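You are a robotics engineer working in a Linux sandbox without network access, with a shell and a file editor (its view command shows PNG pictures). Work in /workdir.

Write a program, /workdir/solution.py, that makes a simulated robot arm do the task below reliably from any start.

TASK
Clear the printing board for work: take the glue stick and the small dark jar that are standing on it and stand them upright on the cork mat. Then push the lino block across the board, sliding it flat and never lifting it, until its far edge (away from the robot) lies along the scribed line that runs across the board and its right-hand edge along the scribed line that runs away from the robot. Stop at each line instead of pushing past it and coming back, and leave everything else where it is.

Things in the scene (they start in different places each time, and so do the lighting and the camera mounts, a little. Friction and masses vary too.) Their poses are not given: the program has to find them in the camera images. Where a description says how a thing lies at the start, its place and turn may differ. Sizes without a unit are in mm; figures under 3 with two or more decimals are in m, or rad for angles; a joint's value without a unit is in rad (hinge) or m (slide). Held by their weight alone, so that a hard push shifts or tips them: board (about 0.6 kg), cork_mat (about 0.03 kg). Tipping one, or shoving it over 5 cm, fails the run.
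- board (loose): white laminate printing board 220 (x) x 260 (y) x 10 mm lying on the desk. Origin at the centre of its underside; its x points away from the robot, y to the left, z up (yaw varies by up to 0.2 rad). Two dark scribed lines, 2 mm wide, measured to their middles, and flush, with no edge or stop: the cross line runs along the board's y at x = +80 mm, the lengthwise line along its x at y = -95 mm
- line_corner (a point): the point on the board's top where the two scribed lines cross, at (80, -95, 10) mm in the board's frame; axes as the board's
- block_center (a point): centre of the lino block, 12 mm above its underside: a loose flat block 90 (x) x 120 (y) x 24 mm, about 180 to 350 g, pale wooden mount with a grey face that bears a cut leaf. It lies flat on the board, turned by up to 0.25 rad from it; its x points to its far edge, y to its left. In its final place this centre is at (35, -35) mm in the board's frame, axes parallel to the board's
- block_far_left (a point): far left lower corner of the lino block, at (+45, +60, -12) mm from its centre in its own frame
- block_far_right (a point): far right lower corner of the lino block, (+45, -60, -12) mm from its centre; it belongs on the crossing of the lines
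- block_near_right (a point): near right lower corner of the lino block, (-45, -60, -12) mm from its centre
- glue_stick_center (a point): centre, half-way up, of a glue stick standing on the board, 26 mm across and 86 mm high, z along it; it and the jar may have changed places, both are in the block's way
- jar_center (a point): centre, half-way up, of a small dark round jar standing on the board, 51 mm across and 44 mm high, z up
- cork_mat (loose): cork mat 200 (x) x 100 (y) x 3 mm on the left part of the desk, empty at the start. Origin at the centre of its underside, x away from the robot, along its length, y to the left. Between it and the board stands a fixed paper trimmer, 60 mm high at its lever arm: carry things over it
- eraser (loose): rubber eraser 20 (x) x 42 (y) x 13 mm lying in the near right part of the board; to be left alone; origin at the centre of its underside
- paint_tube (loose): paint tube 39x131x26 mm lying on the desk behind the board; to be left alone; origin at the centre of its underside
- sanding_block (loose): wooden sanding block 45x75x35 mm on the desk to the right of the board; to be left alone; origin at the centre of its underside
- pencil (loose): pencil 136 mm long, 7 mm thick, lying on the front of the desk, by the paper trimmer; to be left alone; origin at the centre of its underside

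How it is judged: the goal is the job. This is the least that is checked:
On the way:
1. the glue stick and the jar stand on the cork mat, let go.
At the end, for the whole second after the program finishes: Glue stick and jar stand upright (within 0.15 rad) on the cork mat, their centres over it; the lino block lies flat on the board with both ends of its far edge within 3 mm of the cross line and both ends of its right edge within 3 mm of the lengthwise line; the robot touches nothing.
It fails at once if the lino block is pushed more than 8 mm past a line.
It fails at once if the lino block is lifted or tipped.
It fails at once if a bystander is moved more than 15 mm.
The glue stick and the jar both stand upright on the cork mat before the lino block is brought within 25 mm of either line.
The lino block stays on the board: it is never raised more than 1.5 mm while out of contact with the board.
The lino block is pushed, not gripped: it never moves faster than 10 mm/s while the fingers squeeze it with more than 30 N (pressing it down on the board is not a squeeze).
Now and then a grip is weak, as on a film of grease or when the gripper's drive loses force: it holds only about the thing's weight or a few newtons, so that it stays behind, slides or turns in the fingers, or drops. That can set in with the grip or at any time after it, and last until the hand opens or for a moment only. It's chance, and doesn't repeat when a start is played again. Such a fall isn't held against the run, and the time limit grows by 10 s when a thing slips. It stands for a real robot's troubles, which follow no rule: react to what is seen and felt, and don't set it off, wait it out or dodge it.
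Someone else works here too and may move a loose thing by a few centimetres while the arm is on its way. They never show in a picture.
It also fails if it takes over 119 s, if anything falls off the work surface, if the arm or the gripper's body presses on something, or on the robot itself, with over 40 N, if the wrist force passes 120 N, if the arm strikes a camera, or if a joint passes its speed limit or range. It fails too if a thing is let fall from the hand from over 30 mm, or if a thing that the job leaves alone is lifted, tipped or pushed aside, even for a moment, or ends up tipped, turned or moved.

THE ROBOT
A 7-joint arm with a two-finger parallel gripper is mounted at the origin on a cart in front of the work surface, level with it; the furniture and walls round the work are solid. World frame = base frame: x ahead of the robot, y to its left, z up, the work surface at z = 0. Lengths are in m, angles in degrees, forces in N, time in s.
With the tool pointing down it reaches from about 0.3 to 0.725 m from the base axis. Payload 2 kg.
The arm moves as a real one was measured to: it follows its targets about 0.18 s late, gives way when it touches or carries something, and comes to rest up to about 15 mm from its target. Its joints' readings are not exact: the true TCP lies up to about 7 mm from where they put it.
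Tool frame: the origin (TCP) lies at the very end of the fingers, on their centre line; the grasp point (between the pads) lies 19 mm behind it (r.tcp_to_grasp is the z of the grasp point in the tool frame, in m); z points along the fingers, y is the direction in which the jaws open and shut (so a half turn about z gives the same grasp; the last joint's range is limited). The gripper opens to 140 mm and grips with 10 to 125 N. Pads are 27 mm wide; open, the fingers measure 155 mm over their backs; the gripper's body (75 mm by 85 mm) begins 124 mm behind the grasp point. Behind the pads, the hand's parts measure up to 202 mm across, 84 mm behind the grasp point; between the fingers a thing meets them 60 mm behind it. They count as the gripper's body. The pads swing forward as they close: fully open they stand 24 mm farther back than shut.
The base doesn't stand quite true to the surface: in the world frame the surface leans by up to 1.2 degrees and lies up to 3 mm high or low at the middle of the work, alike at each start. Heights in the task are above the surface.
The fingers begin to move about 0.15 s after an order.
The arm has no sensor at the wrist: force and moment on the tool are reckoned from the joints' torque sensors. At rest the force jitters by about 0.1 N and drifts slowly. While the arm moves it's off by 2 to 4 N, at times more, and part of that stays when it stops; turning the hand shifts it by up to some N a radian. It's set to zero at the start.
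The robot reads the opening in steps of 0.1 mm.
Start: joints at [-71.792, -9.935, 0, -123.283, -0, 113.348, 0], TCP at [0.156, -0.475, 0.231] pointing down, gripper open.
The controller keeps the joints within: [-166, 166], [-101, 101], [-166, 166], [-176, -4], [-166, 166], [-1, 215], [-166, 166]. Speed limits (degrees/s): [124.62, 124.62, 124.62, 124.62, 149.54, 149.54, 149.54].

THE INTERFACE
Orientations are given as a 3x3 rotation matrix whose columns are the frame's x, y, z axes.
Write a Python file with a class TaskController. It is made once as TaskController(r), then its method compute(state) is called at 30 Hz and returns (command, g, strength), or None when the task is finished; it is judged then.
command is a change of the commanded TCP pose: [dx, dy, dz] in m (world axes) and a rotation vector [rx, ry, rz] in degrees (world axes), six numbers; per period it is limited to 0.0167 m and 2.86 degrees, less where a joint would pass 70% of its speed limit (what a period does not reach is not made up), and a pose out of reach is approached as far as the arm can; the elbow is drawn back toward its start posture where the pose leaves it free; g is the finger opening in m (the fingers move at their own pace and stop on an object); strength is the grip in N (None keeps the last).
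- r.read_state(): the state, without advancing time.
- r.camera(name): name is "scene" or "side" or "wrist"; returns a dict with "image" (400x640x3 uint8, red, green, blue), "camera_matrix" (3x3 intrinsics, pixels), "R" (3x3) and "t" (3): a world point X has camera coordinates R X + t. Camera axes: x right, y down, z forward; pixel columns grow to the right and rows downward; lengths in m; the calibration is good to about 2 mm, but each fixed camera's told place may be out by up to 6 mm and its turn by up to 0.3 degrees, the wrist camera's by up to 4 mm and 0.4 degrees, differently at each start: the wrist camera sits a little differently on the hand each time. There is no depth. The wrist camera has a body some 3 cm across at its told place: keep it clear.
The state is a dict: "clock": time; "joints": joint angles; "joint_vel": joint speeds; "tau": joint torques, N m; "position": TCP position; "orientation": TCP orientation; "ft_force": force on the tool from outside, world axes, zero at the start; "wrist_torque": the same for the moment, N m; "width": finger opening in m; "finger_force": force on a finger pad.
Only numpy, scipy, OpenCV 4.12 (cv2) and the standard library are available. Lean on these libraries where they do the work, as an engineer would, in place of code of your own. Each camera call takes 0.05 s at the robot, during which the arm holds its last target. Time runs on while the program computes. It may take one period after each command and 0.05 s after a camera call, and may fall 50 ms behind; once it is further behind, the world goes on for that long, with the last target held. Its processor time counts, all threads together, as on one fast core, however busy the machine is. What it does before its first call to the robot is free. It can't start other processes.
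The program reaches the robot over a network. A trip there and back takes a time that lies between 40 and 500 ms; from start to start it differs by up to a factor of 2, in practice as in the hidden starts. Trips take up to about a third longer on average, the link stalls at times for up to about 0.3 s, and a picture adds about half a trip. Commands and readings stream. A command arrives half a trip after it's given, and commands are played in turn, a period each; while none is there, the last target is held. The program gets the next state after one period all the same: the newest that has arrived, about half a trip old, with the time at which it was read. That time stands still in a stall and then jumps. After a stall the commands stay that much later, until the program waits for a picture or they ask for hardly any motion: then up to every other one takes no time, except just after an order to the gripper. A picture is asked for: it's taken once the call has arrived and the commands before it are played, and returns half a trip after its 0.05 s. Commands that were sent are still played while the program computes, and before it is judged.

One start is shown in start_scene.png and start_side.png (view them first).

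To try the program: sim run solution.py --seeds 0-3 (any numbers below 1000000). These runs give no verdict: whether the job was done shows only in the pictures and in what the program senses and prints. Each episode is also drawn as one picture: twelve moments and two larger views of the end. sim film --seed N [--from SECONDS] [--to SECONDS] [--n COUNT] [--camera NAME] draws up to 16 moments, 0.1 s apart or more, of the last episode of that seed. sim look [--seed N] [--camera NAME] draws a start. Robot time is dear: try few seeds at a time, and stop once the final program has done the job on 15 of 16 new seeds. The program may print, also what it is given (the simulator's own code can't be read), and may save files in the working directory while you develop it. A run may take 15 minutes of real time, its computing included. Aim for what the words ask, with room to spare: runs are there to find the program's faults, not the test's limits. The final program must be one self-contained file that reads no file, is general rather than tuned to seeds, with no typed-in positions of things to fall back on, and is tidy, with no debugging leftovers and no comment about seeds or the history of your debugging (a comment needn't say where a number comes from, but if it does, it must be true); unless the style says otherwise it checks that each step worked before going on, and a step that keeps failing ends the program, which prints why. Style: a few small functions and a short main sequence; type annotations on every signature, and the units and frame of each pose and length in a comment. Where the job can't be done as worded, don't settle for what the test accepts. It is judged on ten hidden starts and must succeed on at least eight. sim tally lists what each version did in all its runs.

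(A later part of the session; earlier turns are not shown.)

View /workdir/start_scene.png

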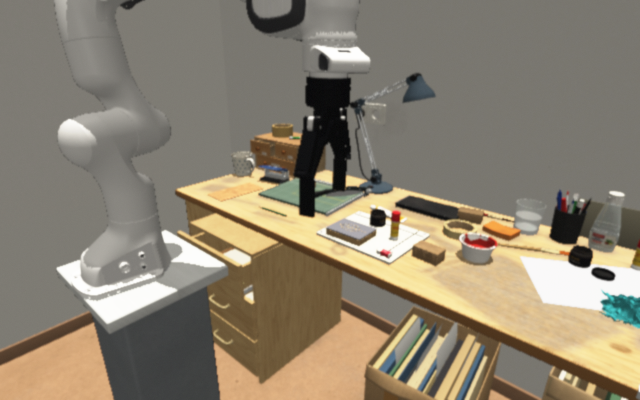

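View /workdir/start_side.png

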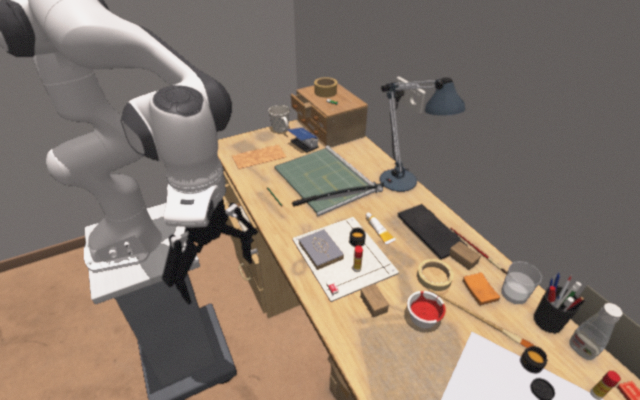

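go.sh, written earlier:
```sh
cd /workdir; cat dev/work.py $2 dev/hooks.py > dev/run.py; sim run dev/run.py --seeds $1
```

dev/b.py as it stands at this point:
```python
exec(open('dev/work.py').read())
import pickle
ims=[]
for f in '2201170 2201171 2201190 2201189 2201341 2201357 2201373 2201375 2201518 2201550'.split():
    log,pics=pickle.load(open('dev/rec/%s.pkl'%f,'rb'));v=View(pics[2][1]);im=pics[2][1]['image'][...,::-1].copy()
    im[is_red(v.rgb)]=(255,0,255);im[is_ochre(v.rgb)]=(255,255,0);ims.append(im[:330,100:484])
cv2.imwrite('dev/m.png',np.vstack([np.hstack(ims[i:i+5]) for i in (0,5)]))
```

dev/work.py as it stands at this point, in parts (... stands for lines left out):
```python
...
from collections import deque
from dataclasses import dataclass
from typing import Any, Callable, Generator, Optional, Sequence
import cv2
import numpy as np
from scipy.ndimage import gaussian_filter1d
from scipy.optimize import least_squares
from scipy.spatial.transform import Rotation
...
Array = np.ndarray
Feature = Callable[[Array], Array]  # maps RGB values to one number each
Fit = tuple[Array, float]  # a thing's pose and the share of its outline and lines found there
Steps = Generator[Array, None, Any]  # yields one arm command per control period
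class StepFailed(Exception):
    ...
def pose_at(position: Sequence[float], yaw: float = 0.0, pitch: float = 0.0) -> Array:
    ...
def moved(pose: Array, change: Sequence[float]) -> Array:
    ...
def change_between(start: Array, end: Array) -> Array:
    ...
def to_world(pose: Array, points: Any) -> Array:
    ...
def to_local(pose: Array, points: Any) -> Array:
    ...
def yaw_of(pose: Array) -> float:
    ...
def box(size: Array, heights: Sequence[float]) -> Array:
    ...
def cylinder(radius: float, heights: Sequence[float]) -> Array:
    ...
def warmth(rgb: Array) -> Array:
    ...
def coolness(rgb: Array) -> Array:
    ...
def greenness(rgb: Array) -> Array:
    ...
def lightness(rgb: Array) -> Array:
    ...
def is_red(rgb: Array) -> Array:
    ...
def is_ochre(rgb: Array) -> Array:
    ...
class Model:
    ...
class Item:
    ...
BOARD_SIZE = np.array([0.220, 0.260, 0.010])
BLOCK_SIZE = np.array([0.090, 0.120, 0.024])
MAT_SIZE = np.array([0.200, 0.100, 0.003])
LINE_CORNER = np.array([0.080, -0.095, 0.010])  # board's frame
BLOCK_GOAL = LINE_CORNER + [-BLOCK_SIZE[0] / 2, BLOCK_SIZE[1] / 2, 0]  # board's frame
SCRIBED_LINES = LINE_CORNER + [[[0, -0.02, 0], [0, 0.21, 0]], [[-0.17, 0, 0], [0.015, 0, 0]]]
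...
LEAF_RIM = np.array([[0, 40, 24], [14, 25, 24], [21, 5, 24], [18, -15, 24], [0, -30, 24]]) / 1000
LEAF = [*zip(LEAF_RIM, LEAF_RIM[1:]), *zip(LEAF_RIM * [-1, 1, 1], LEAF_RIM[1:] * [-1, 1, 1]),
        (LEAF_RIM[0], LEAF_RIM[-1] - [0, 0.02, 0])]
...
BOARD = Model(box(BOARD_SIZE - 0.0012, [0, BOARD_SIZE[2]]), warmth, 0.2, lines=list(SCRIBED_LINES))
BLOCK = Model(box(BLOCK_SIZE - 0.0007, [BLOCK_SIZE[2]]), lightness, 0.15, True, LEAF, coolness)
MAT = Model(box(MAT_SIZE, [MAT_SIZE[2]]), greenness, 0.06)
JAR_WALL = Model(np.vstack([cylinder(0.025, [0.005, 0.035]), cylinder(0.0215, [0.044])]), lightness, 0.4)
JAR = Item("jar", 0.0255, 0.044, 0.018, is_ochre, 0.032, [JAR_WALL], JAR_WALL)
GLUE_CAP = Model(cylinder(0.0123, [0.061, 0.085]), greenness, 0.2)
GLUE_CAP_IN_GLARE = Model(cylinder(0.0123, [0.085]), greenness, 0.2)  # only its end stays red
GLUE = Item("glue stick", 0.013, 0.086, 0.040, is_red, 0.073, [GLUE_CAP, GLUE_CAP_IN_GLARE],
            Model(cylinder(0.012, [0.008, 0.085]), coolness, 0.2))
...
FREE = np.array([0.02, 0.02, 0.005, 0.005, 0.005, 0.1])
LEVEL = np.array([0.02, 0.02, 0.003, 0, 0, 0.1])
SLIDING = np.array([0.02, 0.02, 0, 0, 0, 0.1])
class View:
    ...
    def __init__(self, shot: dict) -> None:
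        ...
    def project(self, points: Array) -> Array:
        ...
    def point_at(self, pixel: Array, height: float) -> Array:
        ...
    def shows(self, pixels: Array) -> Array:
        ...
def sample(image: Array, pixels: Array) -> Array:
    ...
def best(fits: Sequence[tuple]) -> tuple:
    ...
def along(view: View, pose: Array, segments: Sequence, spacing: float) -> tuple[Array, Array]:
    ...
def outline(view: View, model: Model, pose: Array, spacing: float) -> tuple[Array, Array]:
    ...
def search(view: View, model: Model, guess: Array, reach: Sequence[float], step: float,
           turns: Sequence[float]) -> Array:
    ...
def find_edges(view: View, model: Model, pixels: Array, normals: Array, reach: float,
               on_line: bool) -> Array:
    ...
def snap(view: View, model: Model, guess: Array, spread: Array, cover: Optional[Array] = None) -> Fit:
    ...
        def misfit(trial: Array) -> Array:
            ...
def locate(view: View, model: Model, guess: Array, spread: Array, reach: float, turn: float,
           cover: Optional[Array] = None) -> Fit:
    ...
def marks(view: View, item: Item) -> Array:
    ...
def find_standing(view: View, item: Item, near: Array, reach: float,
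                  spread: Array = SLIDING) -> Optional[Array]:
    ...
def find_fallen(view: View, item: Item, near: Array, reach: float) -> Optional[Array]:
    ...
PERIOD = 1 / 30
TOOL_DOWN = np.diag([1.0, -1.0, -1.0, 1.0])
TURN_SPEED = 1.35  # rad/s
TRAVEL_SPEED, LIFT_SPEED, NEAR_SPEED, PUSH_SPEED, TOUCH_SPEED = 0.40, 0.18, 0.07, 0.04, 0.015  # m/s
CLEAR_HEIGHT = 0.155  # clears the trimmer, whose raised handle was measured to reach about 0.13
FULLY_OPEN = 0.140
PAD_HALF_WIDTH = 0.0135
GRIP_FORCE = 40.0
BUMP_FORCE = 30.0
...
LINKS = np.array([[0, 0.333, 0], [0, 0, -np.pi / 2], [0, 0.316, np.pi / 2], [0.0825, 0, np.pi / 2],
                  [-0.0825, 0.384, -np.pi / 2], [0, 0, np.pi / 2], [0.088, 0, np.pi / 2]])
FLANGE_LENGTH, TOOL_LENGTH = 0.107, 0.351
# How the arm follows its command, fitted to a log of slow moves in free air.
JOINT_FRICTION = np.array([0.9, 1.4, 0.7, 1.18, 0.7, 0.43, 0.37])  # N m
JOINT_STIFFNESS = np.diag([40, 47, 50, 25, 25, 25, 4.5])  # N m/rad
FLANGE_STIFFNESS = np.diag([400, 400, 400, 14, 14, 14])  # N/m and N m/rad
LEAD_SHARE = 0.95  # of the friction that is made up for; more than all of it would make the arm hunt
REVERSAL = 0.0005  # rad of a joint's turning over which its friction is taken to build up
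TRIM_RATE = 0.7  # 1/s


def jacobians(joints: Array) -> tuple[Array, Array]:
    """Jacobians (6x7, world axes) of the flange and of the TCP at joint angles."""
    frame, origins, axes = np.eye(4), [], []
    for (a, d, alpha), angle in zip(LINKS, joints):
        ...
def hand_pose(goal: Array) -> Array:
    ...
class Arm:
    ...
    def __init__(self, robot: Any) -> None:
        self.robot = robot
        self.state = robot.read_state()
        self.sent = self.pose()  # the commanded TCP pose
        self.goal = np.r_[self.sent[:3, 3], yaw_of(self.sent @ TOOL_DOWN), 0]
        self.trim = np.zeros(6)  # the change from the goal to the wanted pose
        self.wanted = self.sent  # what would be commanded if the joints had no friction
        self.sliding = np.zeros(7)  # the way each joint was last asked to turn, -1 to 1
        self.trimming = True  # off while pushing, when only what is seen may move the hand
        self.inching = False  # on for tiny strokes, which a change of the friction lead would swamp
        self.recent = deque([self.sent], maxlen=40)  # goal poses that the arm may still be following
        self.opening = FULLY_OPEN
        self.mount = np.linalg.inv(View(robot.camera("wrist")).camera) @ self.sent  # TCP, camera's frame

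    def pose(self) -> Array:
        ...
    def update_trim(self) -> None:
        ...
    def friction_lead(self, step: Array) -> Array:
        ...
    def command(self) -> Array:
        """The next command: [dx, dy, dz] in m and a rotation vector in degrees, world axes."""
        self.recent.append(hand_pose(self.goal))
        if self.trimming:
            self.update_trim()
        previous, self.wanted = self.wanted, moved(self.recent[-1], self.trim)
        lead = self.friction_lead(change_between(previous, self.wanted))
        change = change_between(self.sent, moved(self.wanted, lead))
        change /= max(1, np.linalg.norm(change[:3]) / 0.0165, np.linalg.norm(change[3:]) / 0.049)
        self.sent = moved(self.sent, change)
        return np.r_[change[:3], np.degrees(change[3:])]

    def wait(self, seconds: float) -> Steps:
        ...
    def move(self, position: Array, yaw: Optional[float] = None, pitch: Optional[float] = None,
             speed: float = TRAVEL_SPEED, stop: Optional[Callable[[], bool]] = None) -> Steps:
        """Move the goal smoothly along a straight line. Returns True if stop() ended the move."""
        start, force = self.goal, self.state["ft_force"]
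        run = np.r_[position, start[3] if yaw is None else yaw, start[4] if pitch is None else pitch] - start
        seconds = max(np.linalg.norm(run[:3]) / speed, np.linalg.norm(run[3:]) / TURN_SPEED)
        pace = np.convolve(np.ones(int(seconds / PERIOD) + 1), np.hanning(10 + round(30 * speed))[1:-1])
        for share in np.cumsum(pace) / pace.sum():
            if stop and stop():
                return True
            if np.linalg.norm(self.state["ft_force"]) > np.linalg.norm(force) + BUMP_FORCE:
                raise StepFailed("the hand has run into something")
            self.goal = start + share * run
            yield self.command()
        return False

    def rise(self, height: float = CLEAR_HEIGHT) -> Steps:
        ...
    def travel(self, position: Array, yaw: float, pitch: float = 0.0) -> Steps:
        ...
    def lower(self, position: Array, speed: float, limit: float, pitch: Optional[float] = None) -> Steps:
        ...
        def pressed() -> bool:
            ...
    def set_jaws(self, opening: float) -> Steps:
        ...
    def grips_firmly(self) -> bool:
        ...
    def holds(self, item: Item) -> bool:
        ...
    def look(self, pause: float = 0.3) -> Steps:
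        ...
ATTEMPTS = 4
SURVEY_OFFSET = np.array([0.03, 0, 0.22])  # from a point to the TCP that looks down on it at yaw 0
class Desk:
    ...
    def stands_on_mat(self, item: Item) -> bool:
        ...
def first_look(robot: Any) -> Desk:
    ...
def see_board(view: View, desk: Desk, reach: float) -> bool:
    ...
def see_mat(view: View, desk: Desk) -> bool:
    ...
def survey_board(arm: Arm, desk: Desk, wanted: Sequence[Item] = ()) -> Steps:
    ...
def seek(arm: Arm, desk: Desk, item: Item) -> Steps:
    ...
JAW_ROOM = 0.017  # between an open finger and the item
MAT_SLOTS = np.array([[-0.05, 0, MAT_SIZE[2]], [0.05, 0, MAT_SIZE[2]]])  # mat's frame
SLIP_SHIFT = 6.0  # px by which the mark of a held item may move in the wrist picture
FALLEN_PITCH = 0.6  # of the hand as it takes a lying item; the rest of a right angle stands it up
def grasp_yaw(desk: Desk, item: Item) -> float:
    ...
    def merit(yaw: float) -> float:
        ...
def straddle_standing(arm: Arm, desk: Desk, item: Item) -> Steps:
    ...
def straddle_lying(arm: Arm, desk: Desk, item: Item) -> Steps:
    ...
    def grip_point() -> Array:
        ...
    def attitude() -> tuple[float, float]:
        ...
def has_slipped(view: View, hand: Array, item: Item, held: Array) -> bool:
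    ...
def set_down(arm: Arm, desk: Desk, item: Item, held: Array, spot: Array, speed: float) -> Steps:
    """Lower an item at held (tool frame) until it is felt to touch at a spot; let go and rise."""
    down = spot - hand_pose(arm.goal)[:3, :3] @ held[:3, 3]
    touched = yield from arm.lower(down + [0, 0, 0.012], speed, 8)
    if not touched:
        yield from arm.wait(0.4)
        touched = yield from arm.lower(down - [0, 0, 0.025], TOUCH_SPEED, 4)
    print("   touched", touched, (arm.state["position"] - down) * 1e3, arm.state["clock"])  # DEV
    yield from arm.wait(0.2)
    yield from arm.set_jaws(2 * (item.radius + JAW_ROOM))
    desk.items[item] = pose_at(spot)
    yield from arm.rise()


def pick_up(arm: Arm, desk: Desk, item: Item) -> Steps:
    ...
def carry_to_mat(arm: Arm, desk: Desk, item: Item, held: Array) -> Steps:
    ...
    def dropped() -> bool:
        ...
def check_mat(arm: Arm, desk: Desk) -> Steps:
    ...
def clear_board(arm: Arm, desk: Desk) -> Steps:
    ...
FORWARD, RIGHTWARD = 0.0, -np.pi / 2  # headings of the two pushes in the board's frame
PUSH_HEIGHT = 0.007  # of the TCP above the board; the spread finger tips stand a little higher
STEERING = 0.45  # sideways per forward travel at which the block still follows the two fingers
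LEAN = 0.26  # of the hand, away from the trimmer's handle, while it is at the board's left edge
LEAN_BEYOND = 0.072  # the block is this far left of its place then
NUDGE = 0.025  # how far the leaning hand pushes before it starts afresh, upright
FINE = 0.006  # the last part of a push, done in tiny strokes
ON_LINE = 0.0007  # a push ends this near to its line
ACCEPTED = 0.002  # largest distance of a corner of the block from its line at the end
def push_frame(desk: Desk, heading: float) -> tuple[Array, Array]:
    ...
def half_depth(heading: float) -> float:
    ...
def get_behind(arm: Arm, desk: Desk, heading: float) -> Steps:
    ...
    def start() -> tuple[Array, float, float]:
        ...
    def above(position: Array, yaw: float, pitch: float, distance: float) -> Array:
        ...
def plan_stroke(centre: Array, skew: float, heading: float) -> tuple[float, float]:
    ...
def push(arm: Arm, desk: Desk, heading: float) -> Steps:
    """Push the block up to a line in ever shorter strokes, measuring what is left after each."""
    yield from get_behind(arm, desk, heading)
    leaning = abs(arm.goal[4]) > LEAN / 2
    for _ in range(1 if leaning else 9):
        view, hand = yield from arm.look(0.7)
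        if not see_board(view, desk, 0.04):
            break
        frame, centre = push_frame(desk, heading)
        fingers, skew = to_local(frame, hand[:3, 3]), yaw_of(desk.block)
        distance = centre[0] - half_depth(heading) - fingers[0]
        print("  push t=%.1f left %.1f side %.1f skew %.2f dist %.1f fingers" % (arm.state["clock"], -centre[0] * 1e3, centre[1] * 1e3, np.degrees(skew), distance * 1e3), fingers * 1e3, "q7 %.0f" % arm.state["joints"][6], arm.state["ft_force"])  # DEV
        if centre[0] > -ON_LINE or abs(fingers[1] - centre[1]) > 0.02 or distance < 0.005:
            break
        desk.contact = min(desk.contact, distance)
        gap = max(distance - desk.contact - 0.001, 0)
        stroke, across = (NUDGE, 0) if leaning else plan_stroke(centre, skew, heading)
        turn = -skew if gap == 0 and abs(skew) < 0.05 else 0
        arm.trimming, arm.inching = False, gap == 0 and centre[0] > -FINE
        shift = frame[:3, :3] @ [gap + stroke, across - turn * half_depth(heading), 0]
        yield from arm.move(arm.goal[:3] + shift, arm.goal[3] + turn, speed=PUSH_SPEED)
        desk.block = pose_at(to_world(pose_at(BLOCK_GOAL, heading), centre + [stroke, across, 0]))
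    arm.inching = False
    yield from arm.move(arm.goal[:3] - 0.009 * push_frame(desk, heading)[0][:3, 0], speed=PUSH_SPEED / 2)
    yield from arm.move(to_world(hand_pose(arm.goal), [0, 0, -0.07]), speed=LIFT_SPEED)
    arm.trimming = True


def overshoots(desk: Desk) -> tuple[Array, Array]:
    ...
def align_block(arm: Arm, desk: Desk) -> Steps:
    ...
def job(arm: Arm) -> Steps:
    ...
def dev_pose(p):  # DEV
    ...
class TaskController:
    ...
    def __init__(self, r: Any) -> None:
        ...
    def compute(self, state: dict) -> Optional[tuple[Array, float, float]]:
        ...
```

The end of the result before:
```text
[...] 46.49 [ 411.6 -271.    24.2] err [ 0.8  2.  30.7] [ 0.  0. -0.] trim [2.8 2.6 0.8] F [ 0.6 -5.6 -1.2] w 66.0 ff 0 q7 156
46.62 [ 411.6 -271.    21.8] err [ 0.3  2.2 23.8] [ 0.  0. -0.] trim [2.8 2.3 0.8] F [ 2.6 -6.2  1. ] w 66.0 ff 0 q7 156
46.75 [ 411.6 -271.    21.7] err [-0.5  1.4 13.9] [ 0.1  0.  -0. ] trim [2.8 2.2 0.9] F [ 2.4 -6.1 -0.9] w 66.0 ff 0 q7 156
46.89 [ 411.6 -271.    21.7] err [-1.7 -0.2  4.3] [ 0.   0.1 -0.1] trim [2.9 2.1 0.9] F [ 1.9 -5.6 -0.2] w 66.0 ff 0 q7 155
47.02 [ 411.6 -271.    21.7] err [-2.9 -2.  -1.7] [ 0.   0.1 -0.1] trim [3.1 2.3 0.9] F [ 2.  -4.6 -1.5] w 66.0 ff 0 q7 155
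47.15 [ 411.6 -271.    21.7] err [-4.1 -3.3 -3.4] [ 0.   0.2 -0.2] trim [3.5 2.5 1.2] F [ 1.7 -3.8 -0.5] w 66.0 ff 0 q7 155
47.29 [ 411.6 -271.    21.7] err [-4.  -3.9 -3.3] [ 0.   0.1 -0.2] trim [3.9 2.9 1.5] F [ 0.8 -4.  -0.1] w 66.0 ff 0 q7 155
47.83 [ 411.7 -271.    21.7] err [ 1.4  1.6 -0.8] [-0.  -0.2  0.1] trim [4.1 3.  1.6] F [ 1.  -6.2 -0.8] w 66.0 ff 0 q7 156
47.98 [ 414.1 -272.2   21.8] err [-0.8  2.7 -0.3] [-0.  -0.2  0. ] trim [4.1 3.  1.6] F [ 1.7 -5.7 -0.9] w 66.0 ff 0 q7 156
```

```bash
cd /workdir; python3 - <<'E'
s=open('dev/work.py').read()
def rep(a,b):
    global s
    assert s.count(a)==1,(s.count(a),a)
    s=s.replace(a,b)
rep('''        self.recent.append(hand_pose(self.goal))
        if self.trimming:
            self.update_trim()
        previous, self.wanted = self.wanted, moved(self.recent[-1], self.trim)
        lead = self.friction_lead(change_between(previous, self.wanted))
        change = change_between(self.sent, moved(self.wanted, lead))
''','''        self.recent.append(hand_pose(self.goal))
        if self.trimming:
            self.update_trim()
        lead = self.friction_lead(change_between(self.recent[-2], self.recent[-1]))
        change = change_between(self.sent, moved(self.recent[-1], self.trim + lead))
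''')
rep('''  # the change from the goal to the wanted pose
        self.wanted = self.sent  # what would be commanded if the joints had no friction
''','''  # a change added to the goal, against any lasting offset
''')
rep("TRIM_RATE = 0.7","TRIM_RATE = 0.4")
rep("np.hanning(10 + round(30 * speed))","np.hanning(10 + round(min(50 * speed, 12)))")
rep("down + [0, 0, 0.012]","down + [0, 0, 0.016]")
rep("    leaning = abs(arm.goal[4]) > LEAN / 2\n","    arm.trimming, leaning = False, abs(arm.goal[4]) > LEAN / 2\n")
rep("arm.trimming, arm.inching = False, gap","arm.inching = gap")
open('dev/work.py','w').write(s)
E
cat > dev/flt.sh <<'E'
grep -v -e 'drawn' -e '  board' -e ' mat \[' -e standing -e printed | sed 's/(forces smoothed.*limit)//; s/q7.*//'
E
bash dev/go.sh 2-9 > dev/o.txt; bash dev/flt.sh < dev/o.txt
```

```text
seed 2: ran (79.32 s, 0.77 s of it while the program computed)
  peaks : {'wrist_N': 5.83, 'joint_speed': 0.49}; upsets: ['cork_mat was moved 19 mm at 15.6 s']
       miss [-0.1 -2.2 37. ]
       grip 0.024505 39.255938898422755 9.2
       shift [[0.9, 1.4]]
       shift [[0.7, 1.3]]
       touched True [ 3.3 -4.9  1. ] 19.1417
       whole 0.71875
       miss [-2.8  3.3 15.5]
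       grip 0.045965 39.823848363045045 29.1417
       shift [[0.9, 1.1]]
       shift [[0.8, 1.2]]
       touched True [ 0.8 -4.8  0.1] 38.725
       whole 1.0
       whole 1.0
    errors [ -80.7 -101.8] [-97.7 -81.9] 40.9917
      push t=48.4 left 91.1 side 89.3 skew -9.91 dist 33.4 fingers [-169.5   98.5    2.8] 
      push t=50.8 left 76.9 side 90.9 skew 0.37 dist 11.3 fingers [-133.2   90.3    6.7] 
      push t=53.9 left 18.6 side 60.0 skew -0.47 dist 11.2 fingers [-74.8  60.1   7.6] 
      push t=55.6 left 3.8 side 54.5 skew -0.25 dist 11.2 fingers [-60.   54.4   7.5] 
      push t=57.0 left 0.2 side 53.5 skew -0.07 dist 11.2 fingers [-56.4  53.3   7.4] 
    errors [-0.2 -0.1] [-53.4 -53.5] 59.2333
      push t=68.3 left 53.0 side 0.2 skew -0.03 dist 17.0 fingers [-130.    -0.9    4.8] 
      push t=70.9 left 15.1 side -0.8 skew 0.22 dist 10.9 fingers [-86.   -2.1   6.9] 
      push t=72.5 left 3.7 side -0.0 skew 0.01 dist 10.8 fingers [-74.6  -1.    6.9] 
      push t=74.0 left 1.1 side 0.3 skew 0.04 dist 10.8 fingers [-71.9  -0.7   6.9] 
      push t=75.3 left 0.3 side 0.3 skew 0.02 dist 10.8 fingers [-71.2  -0.7   7. ] 
    errors [0.3 0.2] [-0.3 -0.2] 77.5333
    Done. Past the lines, in mm: far edge [0.3 0.2], right edge [-0.3 -0.2].
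    rec /workdir/dev/rec/226628476.pkl 77.5333
seed 3: ran (79.75 s, 0.61 s of it while the program computed)
  peaks : {'wrist_N': 6.08, 'joint_speed': 0.5}; upsets: ['cork_mat was moved 25 mm at 14.2 s']
       miss [ 0.7 -2.8 37.3]
       grip 0.024505 39.04842564032151 9.775
       shift [[-0.2, 1.4]]
       shift [[-0.3, 1.5]]
       touched True [ 2.1 -4.1  0.4] 19.8333
       whole 0.75
       miss [ 1.8  3.4 15.9]
       grip 0.0464 40.653049330467184 30.2167
       shift [[-0.3, 0.7]]
       shift [[-0.3, 0.8]]
       touched True [ 0.4 -3.1  1.4] 39.9
       whole 0.8461538461538461
       whole 1.0
    errors [-84.2 -83. ] [-75.3 -76.1] 42.0667
      push t=49.4 left 84.1 side 76.4 skew 0.51 dist 23.1 fingers [-152.1   80.9    3.3] 
      push t=52.6 left 27.2 side 53.5 skew -0.10 dist 13.9 fingers [-86.1  56.    7.4] 
      push t=54.8 left 5.2 side 45.3 skew -0.13 dist 13.9 fingers [-64.1  47.8   7.3] 
      push t=56.4 left 0.3 side 43.5 skew -0.11 dist 13.9 fingers [-59.2  46.    7.2] 
    errors [-0.2 -0.3] [-43.3 -43.3] 58.6667
      push t=68.1 left 43.5 side 0.0 skew -0.13 dist 18.1 fingers [-121.7   -2.3    3.8] 
      push t=70.6 left 14.8 side 0.0 skew 0.33 dist 13.4 fingers [-88.2  -2.9   6.4] 
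      push t=72.4 left 3.7 side 0.2 skew 0.08 dist 13.4 fingers [-77.1  -2.3   6.4] 
      push t=73.9 left 0.8 side 0.3 skew 0.00 dist 13.4 fingers [-74.2  -2.2   6.4] 
      push t=75.4 left 0.1 side 0.3 skew -0.00 dist 13.4 fingers [-73.5  -2.2   6.4] 
    errors [0.5 0.3] [0.  0.1] 77.7083
    Done. Past the lines, in mm: far edge [0.5 0.3], right edge [0.  0.1].
    rec /workdir/dev/rec/226632489.pkl 77.7083
seed 4: ran (80.58 s, 0.76 s of it while the program computed)
  peaks : {'wrist_N': 6.28, 'joint_speed': 0.49}
       miss [ 0.6 -2.9 37.2]
       grip 0.024650000000000002 38.993878336041234 9.8667
       shift [[-0.1, 1.2]]
       shift [[-0.2, 1.4]]
       touched True [ 2.1 -3.9  0.1] 19.75
       whole 0.71875
       miss [ 0.7  4.1 15.7]
       grip 0.046255 39.93999723206798 30.0083
       shift [[-0.2, -0.9]]
       shift [[-0.3, -0.8]]
       touched True [ 0.8 -2.3  1.2] 39.7917
       whole 0.9230769230769231
       whole 1.0
    errors [-80.8 -82.4] [-86.5 -85.3] 42.1583
      push t=49.6 left 82.0 side 86.9 skew -0.65 dist 24.2 fingers [-151.3   91.6    2.8] 
      push t=52.9 left 28.1 side 67.0 skew -0.17 dist 14.6 fingers [-87.6  61.4   7.3] 
      push t=55.0 left 5.2 side 59.6 skew -0.17 dist 14.5 fingers [-64.7  54.    7.2] 
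      push t=56.6 left -0.1 side 58.7 skew -0.18 dist 14.5 fingers [-59.4  53.2   7. ] 
    errors [0.4 0. ] [-58.7 -58.5] 58.8583
      push t=68.2 left 58.3 side 0.4 skew -0.17 dist 22.7 fingers [-141.     0.7    4.4] 
      push t=71.1 left 17.3 side 0.5 skew 1.02 dist 14.0 fingers [-91.3  -0.4   6.8] 
      push t=72.9 left 4.0 side 0.1 skew 0.02 dist 14.0 fingers [-78.    0.5   6.9] 
      push t=74.5 left 1.0 side 0.3 skew -0.00 dist 14.0 fingers [-75.    0.7   6.9] 
      push t=76.2 left 0.4 side 0.3 skew 0.04 dist 13.9 fingers [-74.4   0.6   6.9] 
    errors [0.2 0.3] [-0.2 -0.3] 78.6167
    Done. Past the lines, in mm: far edge [0.2 0.3], right edge [-0.2 -0.3].
    rec /workdir/dev/rec/226628393.pkl 78.6167
seed 5: ran (82.9 s, 0.96 s of it while the program computed)
  peaks : {'wrist_N': 6.43, 'joint_speed': 0.5}
       miss [ 1.  -2.1 36.7]
       grip 0.024505 38.920808772782806 9.9083
       shift [[1.6, 1.9]]
       shift [[1.5, 1.7]]
       touched True [ 2.6 -3.5 -1. ] 20.1833
       whole 0.6875
       miss [-2.   4.9 14.8]
       grip 0.046835 39.99779857691465 30.275
       shift [[1.3, 1.1]]
       shift [[-19.9, -48.6], [-31.4, -35.6], [1.0, 1.2]]
       touched True [ 1.9 -3.5 -0.2] 40.025
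       whole 0.9615384615384616
       whole 1.0
    errors [ -86.4 -102.4] [-103.5  -91.5] 42.4083
      push t=49.9 left 94.8 side 97.7 skew -7.45 dist 30.5 fingers [-170.3  108.2    1.9] 
      push t=52.3 left 78.8 side 97.5 skew -0.11 dist 17.1 fingers [-140.9   99.2    4.8] 
      push t=55.4 left 15.8 side 72.4 skew -0.09 dist 16.9 fingers [-77.7  73.8   6.7] 
      push t=57.3 left 3.2 side 67.8 skew 0.01 dist 16.9 fingers [-65.1  69.1   6.7] 
      push t=58.9 left 0.2 side 66.8 skew -0.03 dist 16.9 fingers [-62.   68.2   6.7] 
    errors [-0.4  0.1] [-66.4 -66.8] 61.2
      push t=70.6 left 66.5 side 0.3 skew 0.04 dist 21.6 fingers [-148.    -0.5    3.2] 
      push t=73.5 left 18.6 side -0.1 skew 0.56 dist 16.2 fingers [-94.9  -1.6   6.2] 
      push t=75.4 left 4.5 side -0.1 skew 0.08 dist 16.2 fingers [-80.7  -0.9   6.1] 
      push t=77.0 left 1.2 side 0.4 skew -0.03 dist 16.2 fingers [-77.4  -0.3   6.1] 
      push t=78.5 left 0.4 side 0.3 skew 0.05 dist 16.2 fingers [-76.6  -0.4   6.1] 
    errors [0.3 0.2] [-0.1 -0.1] 80.875
    Done. Past the lines, in mm: far edge [0.3 0.2], right edge [-0.1 -0.1].
    rec /workdir/dev/rec/226627424.pkl 80.875
seed 6: ran (81.91 s, 0.64 s of it while the program computed)
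  peaks : {'wrist_N': 6.25, 'joint_speed': 0.56}
       miss [ 2.3 -0.3 37. ]
       grip 0.024505 38.920694229891524 10.1667
       shift [[1.8, 1.0]]
       shift [[1.6, 0.8]]
       touched True [ 1.  -3.3  1.4] 20.4833
       whole 0.71875
       miss [-2.3  1.9 15.2]
       grip 0.046545 40.28013365536026 30.8417
       shift [[1.6, 0.2]]
       shift [[1.5, 0.2]]
       touched True [ 1.4 -4.2  2.2] 40.2333
       whole 0.9230769230769231
       whole 0.8461538461538461
    errors [-95.6 -74.8] [-69.1 -84.7] 42.4083
      push t=50.0 left 85.0 side 76.7 skew 10.10 dist 30.7 fingers [-160.7   73.2    3.2] 
      push t=52.3 left 67.5 side 70.5 skew 0.37 dist 13.8 fingers [-126.4   76.6    6.5] 
      push t=55.2 left 14.6 side 48.5 skew -0.63 dist 13.4 fingers [-73.   55.6   6.7] 
      push t=57.0 left 1.8 side 45.5 skew -0.16 dist 13.4 fingers [-60.2  52.1   6.7] 
      push t=58.5 left 0.2 side 44.7 skew -0.08 dist 13.4 fingers [-58.6  51.2   6.8] 
    errors [-0.2 -0.2] [-44.5 -44.5] 60.8167
      push t=70.2 left 44.4 side 0.0 skew 0.01 dist 16.5 fingers [-120.9   -2.7    4.5] 
      push t=72.8 left 14.9 side 0.1 skew 0.43 dist 12.8 fingers [-87.7  -3.3   7.2] 
      push t=74.6 left 3.5 side 0.1 skew 0.03 dist 12.9 fingers [-76.4  -2.7   7.2] 
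      push t=76.1 left 0.8 side 0.4 skew 0.02 dist 12.8 fingers [-73.6  -2.5   7.2] 
      push t=77.6 left 0.1 side 0.3 skew -0.02 dist 12.9 fingers [-73.   -2.6   7.2] 
    errors [0.2 0.4] [0.1 0. ] 79.9167
    Done. Past the lines, in mm: far edge [0.2 0.4], right edge [0.1 0. ].
    rec /workdir/dev/rec/228254164.pkl 79.9167
seed 7: ran (81.67 s, 0.56 s of it while the program computed)
  peaks : {'wrist_N': 8.71, 'joint_speed': 0.49}
       miss [ 0.2 -3.3 36.6]
       grip 0.024505 39.324953498598916 9.6583
       shift [[-1.8, 1.4]]
       shift [[-1.9, 1.4]]
       touched True [ 2.8 -2.7  1. ] 20.05
       whole 0.71875
       miss [ 0.4  4.9 15.9]
       grip 0.046545 40.77261621526304 30.25
       shift [[-1.4, -1.5]]
       shift [[-1.5, -1.3]]
       touched True [ 1.9 -3.1  1.3] 39.9167
       whole 0.8461538461538461
       whole 1.0
    errors [-76.3 -89.7] [-89.5 -79.5] 42.0667
      push t=49.8 left 83.1 side 85.1 skew -6.31 dist 29.6 fingers [-157.7   93.4    3. ] 
      push t=52.0 left 72.2 side 85.5 skew 0.24 dist 13.5 fingers [-130.6   85.3    6.2] 
      push t=55.0 left 15.1 side 62.2 skew -0.13 dist 13.4 fingers [-73.5  62.3   6.9] 
      push t=56.8 left 2.6 side 58.4 skew -0.08 dist 13.4 fingers [-61.   58.5   6.8] 
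      push t=58.3 left 0.1 side 57.8 skew -0.12 dist 13.3 fingers [-58.4  57.9   6.8] 
    errors [-0.  -0.2] [-57.6 -57.5] 60.5167
      push t=70.0 left 57.4 side 0.3 skew 0.00 dist 19.4 fingers [-136.8   -0.1    4.4] 
      push t=72.7 left 16.9 side 0.6 skew 0.75 dist 12.8 fingers [-89.7  -0.7   7.2] 
      push t=74.5 left 3.9 side 0.1 skew 0.01 dist 12.8 fingers [-76.7  -0.3   7.2] 
      push t=76.0 left 1.0 side 0.3 skew 0.06 dist 12.8 fingers [-73.8  -0.1   7.3] 
      push t=77.4 left 0.4 side 0.3 skew 0.05 dist 12.8 fingers [-73.2  -0.1   7.3] 
    errors [0.  0.3] [-0.2 -0.4] 79.725
    Done. Past the lines, in mm: far edge [0.  0.3], right edge [-0.2 -0.4].
    rec /workdir/dev/rec/228299290.pkl 79.725
seed 8: ran (80.29 s, 0.74 s of it while the program computed)
  peaks : {'wrist_N': 5.28, 'joint_speed': 0.5}; upsets: ['cork_mat was moved 16 mm at 16.9 s']
       miss [ 0.6 -3.  36.9]
       grip 0.024505 39.063527114230965 9.6583
       shift [[-2.2, 1.1]]
       shift [[-2.3, 1.7]]
       touched True [ 1.9 -3.4 -0.8] 19.525
       whole 0.6875
       miss [ 1.1  4.9 15.7]
       grip 0.045965 39.82526068511106 29.825
       shift [[-2.2, -1.0]]
       shift [[44.3, -40.4], [39.2, -25.5], [-2.3, -1.0]]
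       touched True [ 0.1 -4.3 -0.3] 39.35
       whole 0.9642857142857143
       whole 1.0
    errors [ -86.  -100.5] [-90.6 -79.7] 41.5083
      push t=48.8 left 93.6 side 85.4 skew -6.94 dist 29.2 fingers [-167.8   93.4    3.3] 
      push t=51.0 left 81.4 side 85.5 skew -0.18 dist 13.0 fingers [-139.4   86.9    7.1] 
      push t=54.1 left 17.4 side 58.7 skew -0.26 dist 12.8 fingers [-75.3  60.3   7.9] 
      push t=55.9 left 3.6 side 53.2 skew -0.05 dist 12.8 fingers [-61.4  54.5   7.9] 
      push t=57.4 left 0.4 side 51.8 skew -0.02 dist 12.8 fingers [-58.2  53.    7.9] 
    errors [-0.4 -0.2] [-51.6 -51.7] 59.6833
      push t=68.9 left 51.5 side 0.1 skew 0.01 dist 19.3 fingers [-130.9   -3.2    4.4] 
      push t=71.5 left 14.1 side -0.8 skew 0.16 dist 12.2 fingers [-86.3  -4.9   7.3] 
      push t=73.2 left 3.7 side 0.1 skew -0.04 dist 12.2 fingers [-76.   -3.8   7.4] 
      push t=74.7 left 0.8 side 0.5 skew 0.03 dist 12.2 fingers [-73.1  -3.5   7.4] 
      push t=76.1 left 0.3 side 0.4 skew 0.05 dist 12.2 fingers [-72.5  -3.5   7.4] 
    errors [0.4 0.5] [-0.2 -0.3] 78.3833
    Done. Past the lines, in mm: far edge [0.4 0.5], right edge [-0.2 -0.3].
    rec /workdir/dev/rec/228333426.pkl 78.3833
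seed 9: ran (90.62 s, 0.96 s of it while the program computed)
  peaks : {'wrist_N': 5.55, 'joint_speed': 0.5}; upsets: ['cork_mat was moved 22 mm at 26.7 s']
       miss [ 0.1 -2.  36.9]
       grip 0.024505 39.1514453470154 9.2833
    The grip on the glue stick is poor: letting go to try again.
       miss [-0.4  1.4 37.3]
       grip 0.024650000000000002 39.1717896420397 19.3667
       shift [[1.9, 2.6]]
       shift [[2.2, 4.5]]
       touched True [ 2.9 -3.7 -0.2] 29.3
       whole 0.9375
       miss [-1.7  4.  14.9]
       grip 0.046545 40.319410276715644 39.1333
       shift [[2.7, 0.3]]
       shift [[37.6, -39.8], [2.6, 0.8]]
       touched True [ 1.6 -3.7  0.9] 48.2833
       whole 1.0
       whole 1.0
    errors [ -82.3 -108.6] [-94.9 -75.2] 50.4
      push t=57.6 left 94.8 side 84.4 skew -12.43 dist 31.4 fingers [-171.2   98.9    3.5] 
      push t=60.2 left 73.5 side 86.7 skew -0.23 dist 14.3 fingers [-132.7   89.     7.6] 
      push t=63.2 left 15.2 side 63.3 skew -0.31 dist 14.1 fingers [-74.3  65.7   8.2] 
      push t=64.8 left 4.3 side 57.6 skew 0.02 dist 14.1 fingers [-63.4  59.5   8.5] 
      push t=66.3 left 0.7 side 55.7 skew -0.03 dist 14.1 fingers [-59.8  57.6   8.5] 
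      push t=67.7 left 0.1 side 55.4 skew 0.00 dist 14.1 fingers [-59.2  57.3   8.5] 
    errors [-0.2  0.1] [-55.2 -55.4] 69.9
      push t=79.1 left 55.0 side 0.1 skew -0.07 dist 20.7 fingers [-135.8   -1.7    4.3] 
      push t=81.8 left 17.3 side 1.2 skew 0.53 dist 13.7 fingers [-91.   -1.9   7.7] 
      push t=83.5 left 3.9 side 0.4 skew 0.03 dist 13.7 fingers [-77.7  -2.1   7.7] 
      push t=85.0 left 0.9 side 0.4 skew 0.01 dist 13.7 fingers [-74.6  -2.    7.8] 
      push t=86.4 left 0.2 side 0.4 skew 0.04 dist 13.7 fingers [-73.9  -2.1   7.8] 
    errors [0.3 0.4] [-0.1 -0.2] 88.675
    Done. Past the lines, in mm: far edge [0.3 0.4], right edge [-0.1 -0.2].
    rec /workdir/dev/rec/228458123.pkl 88.675
8 run
```

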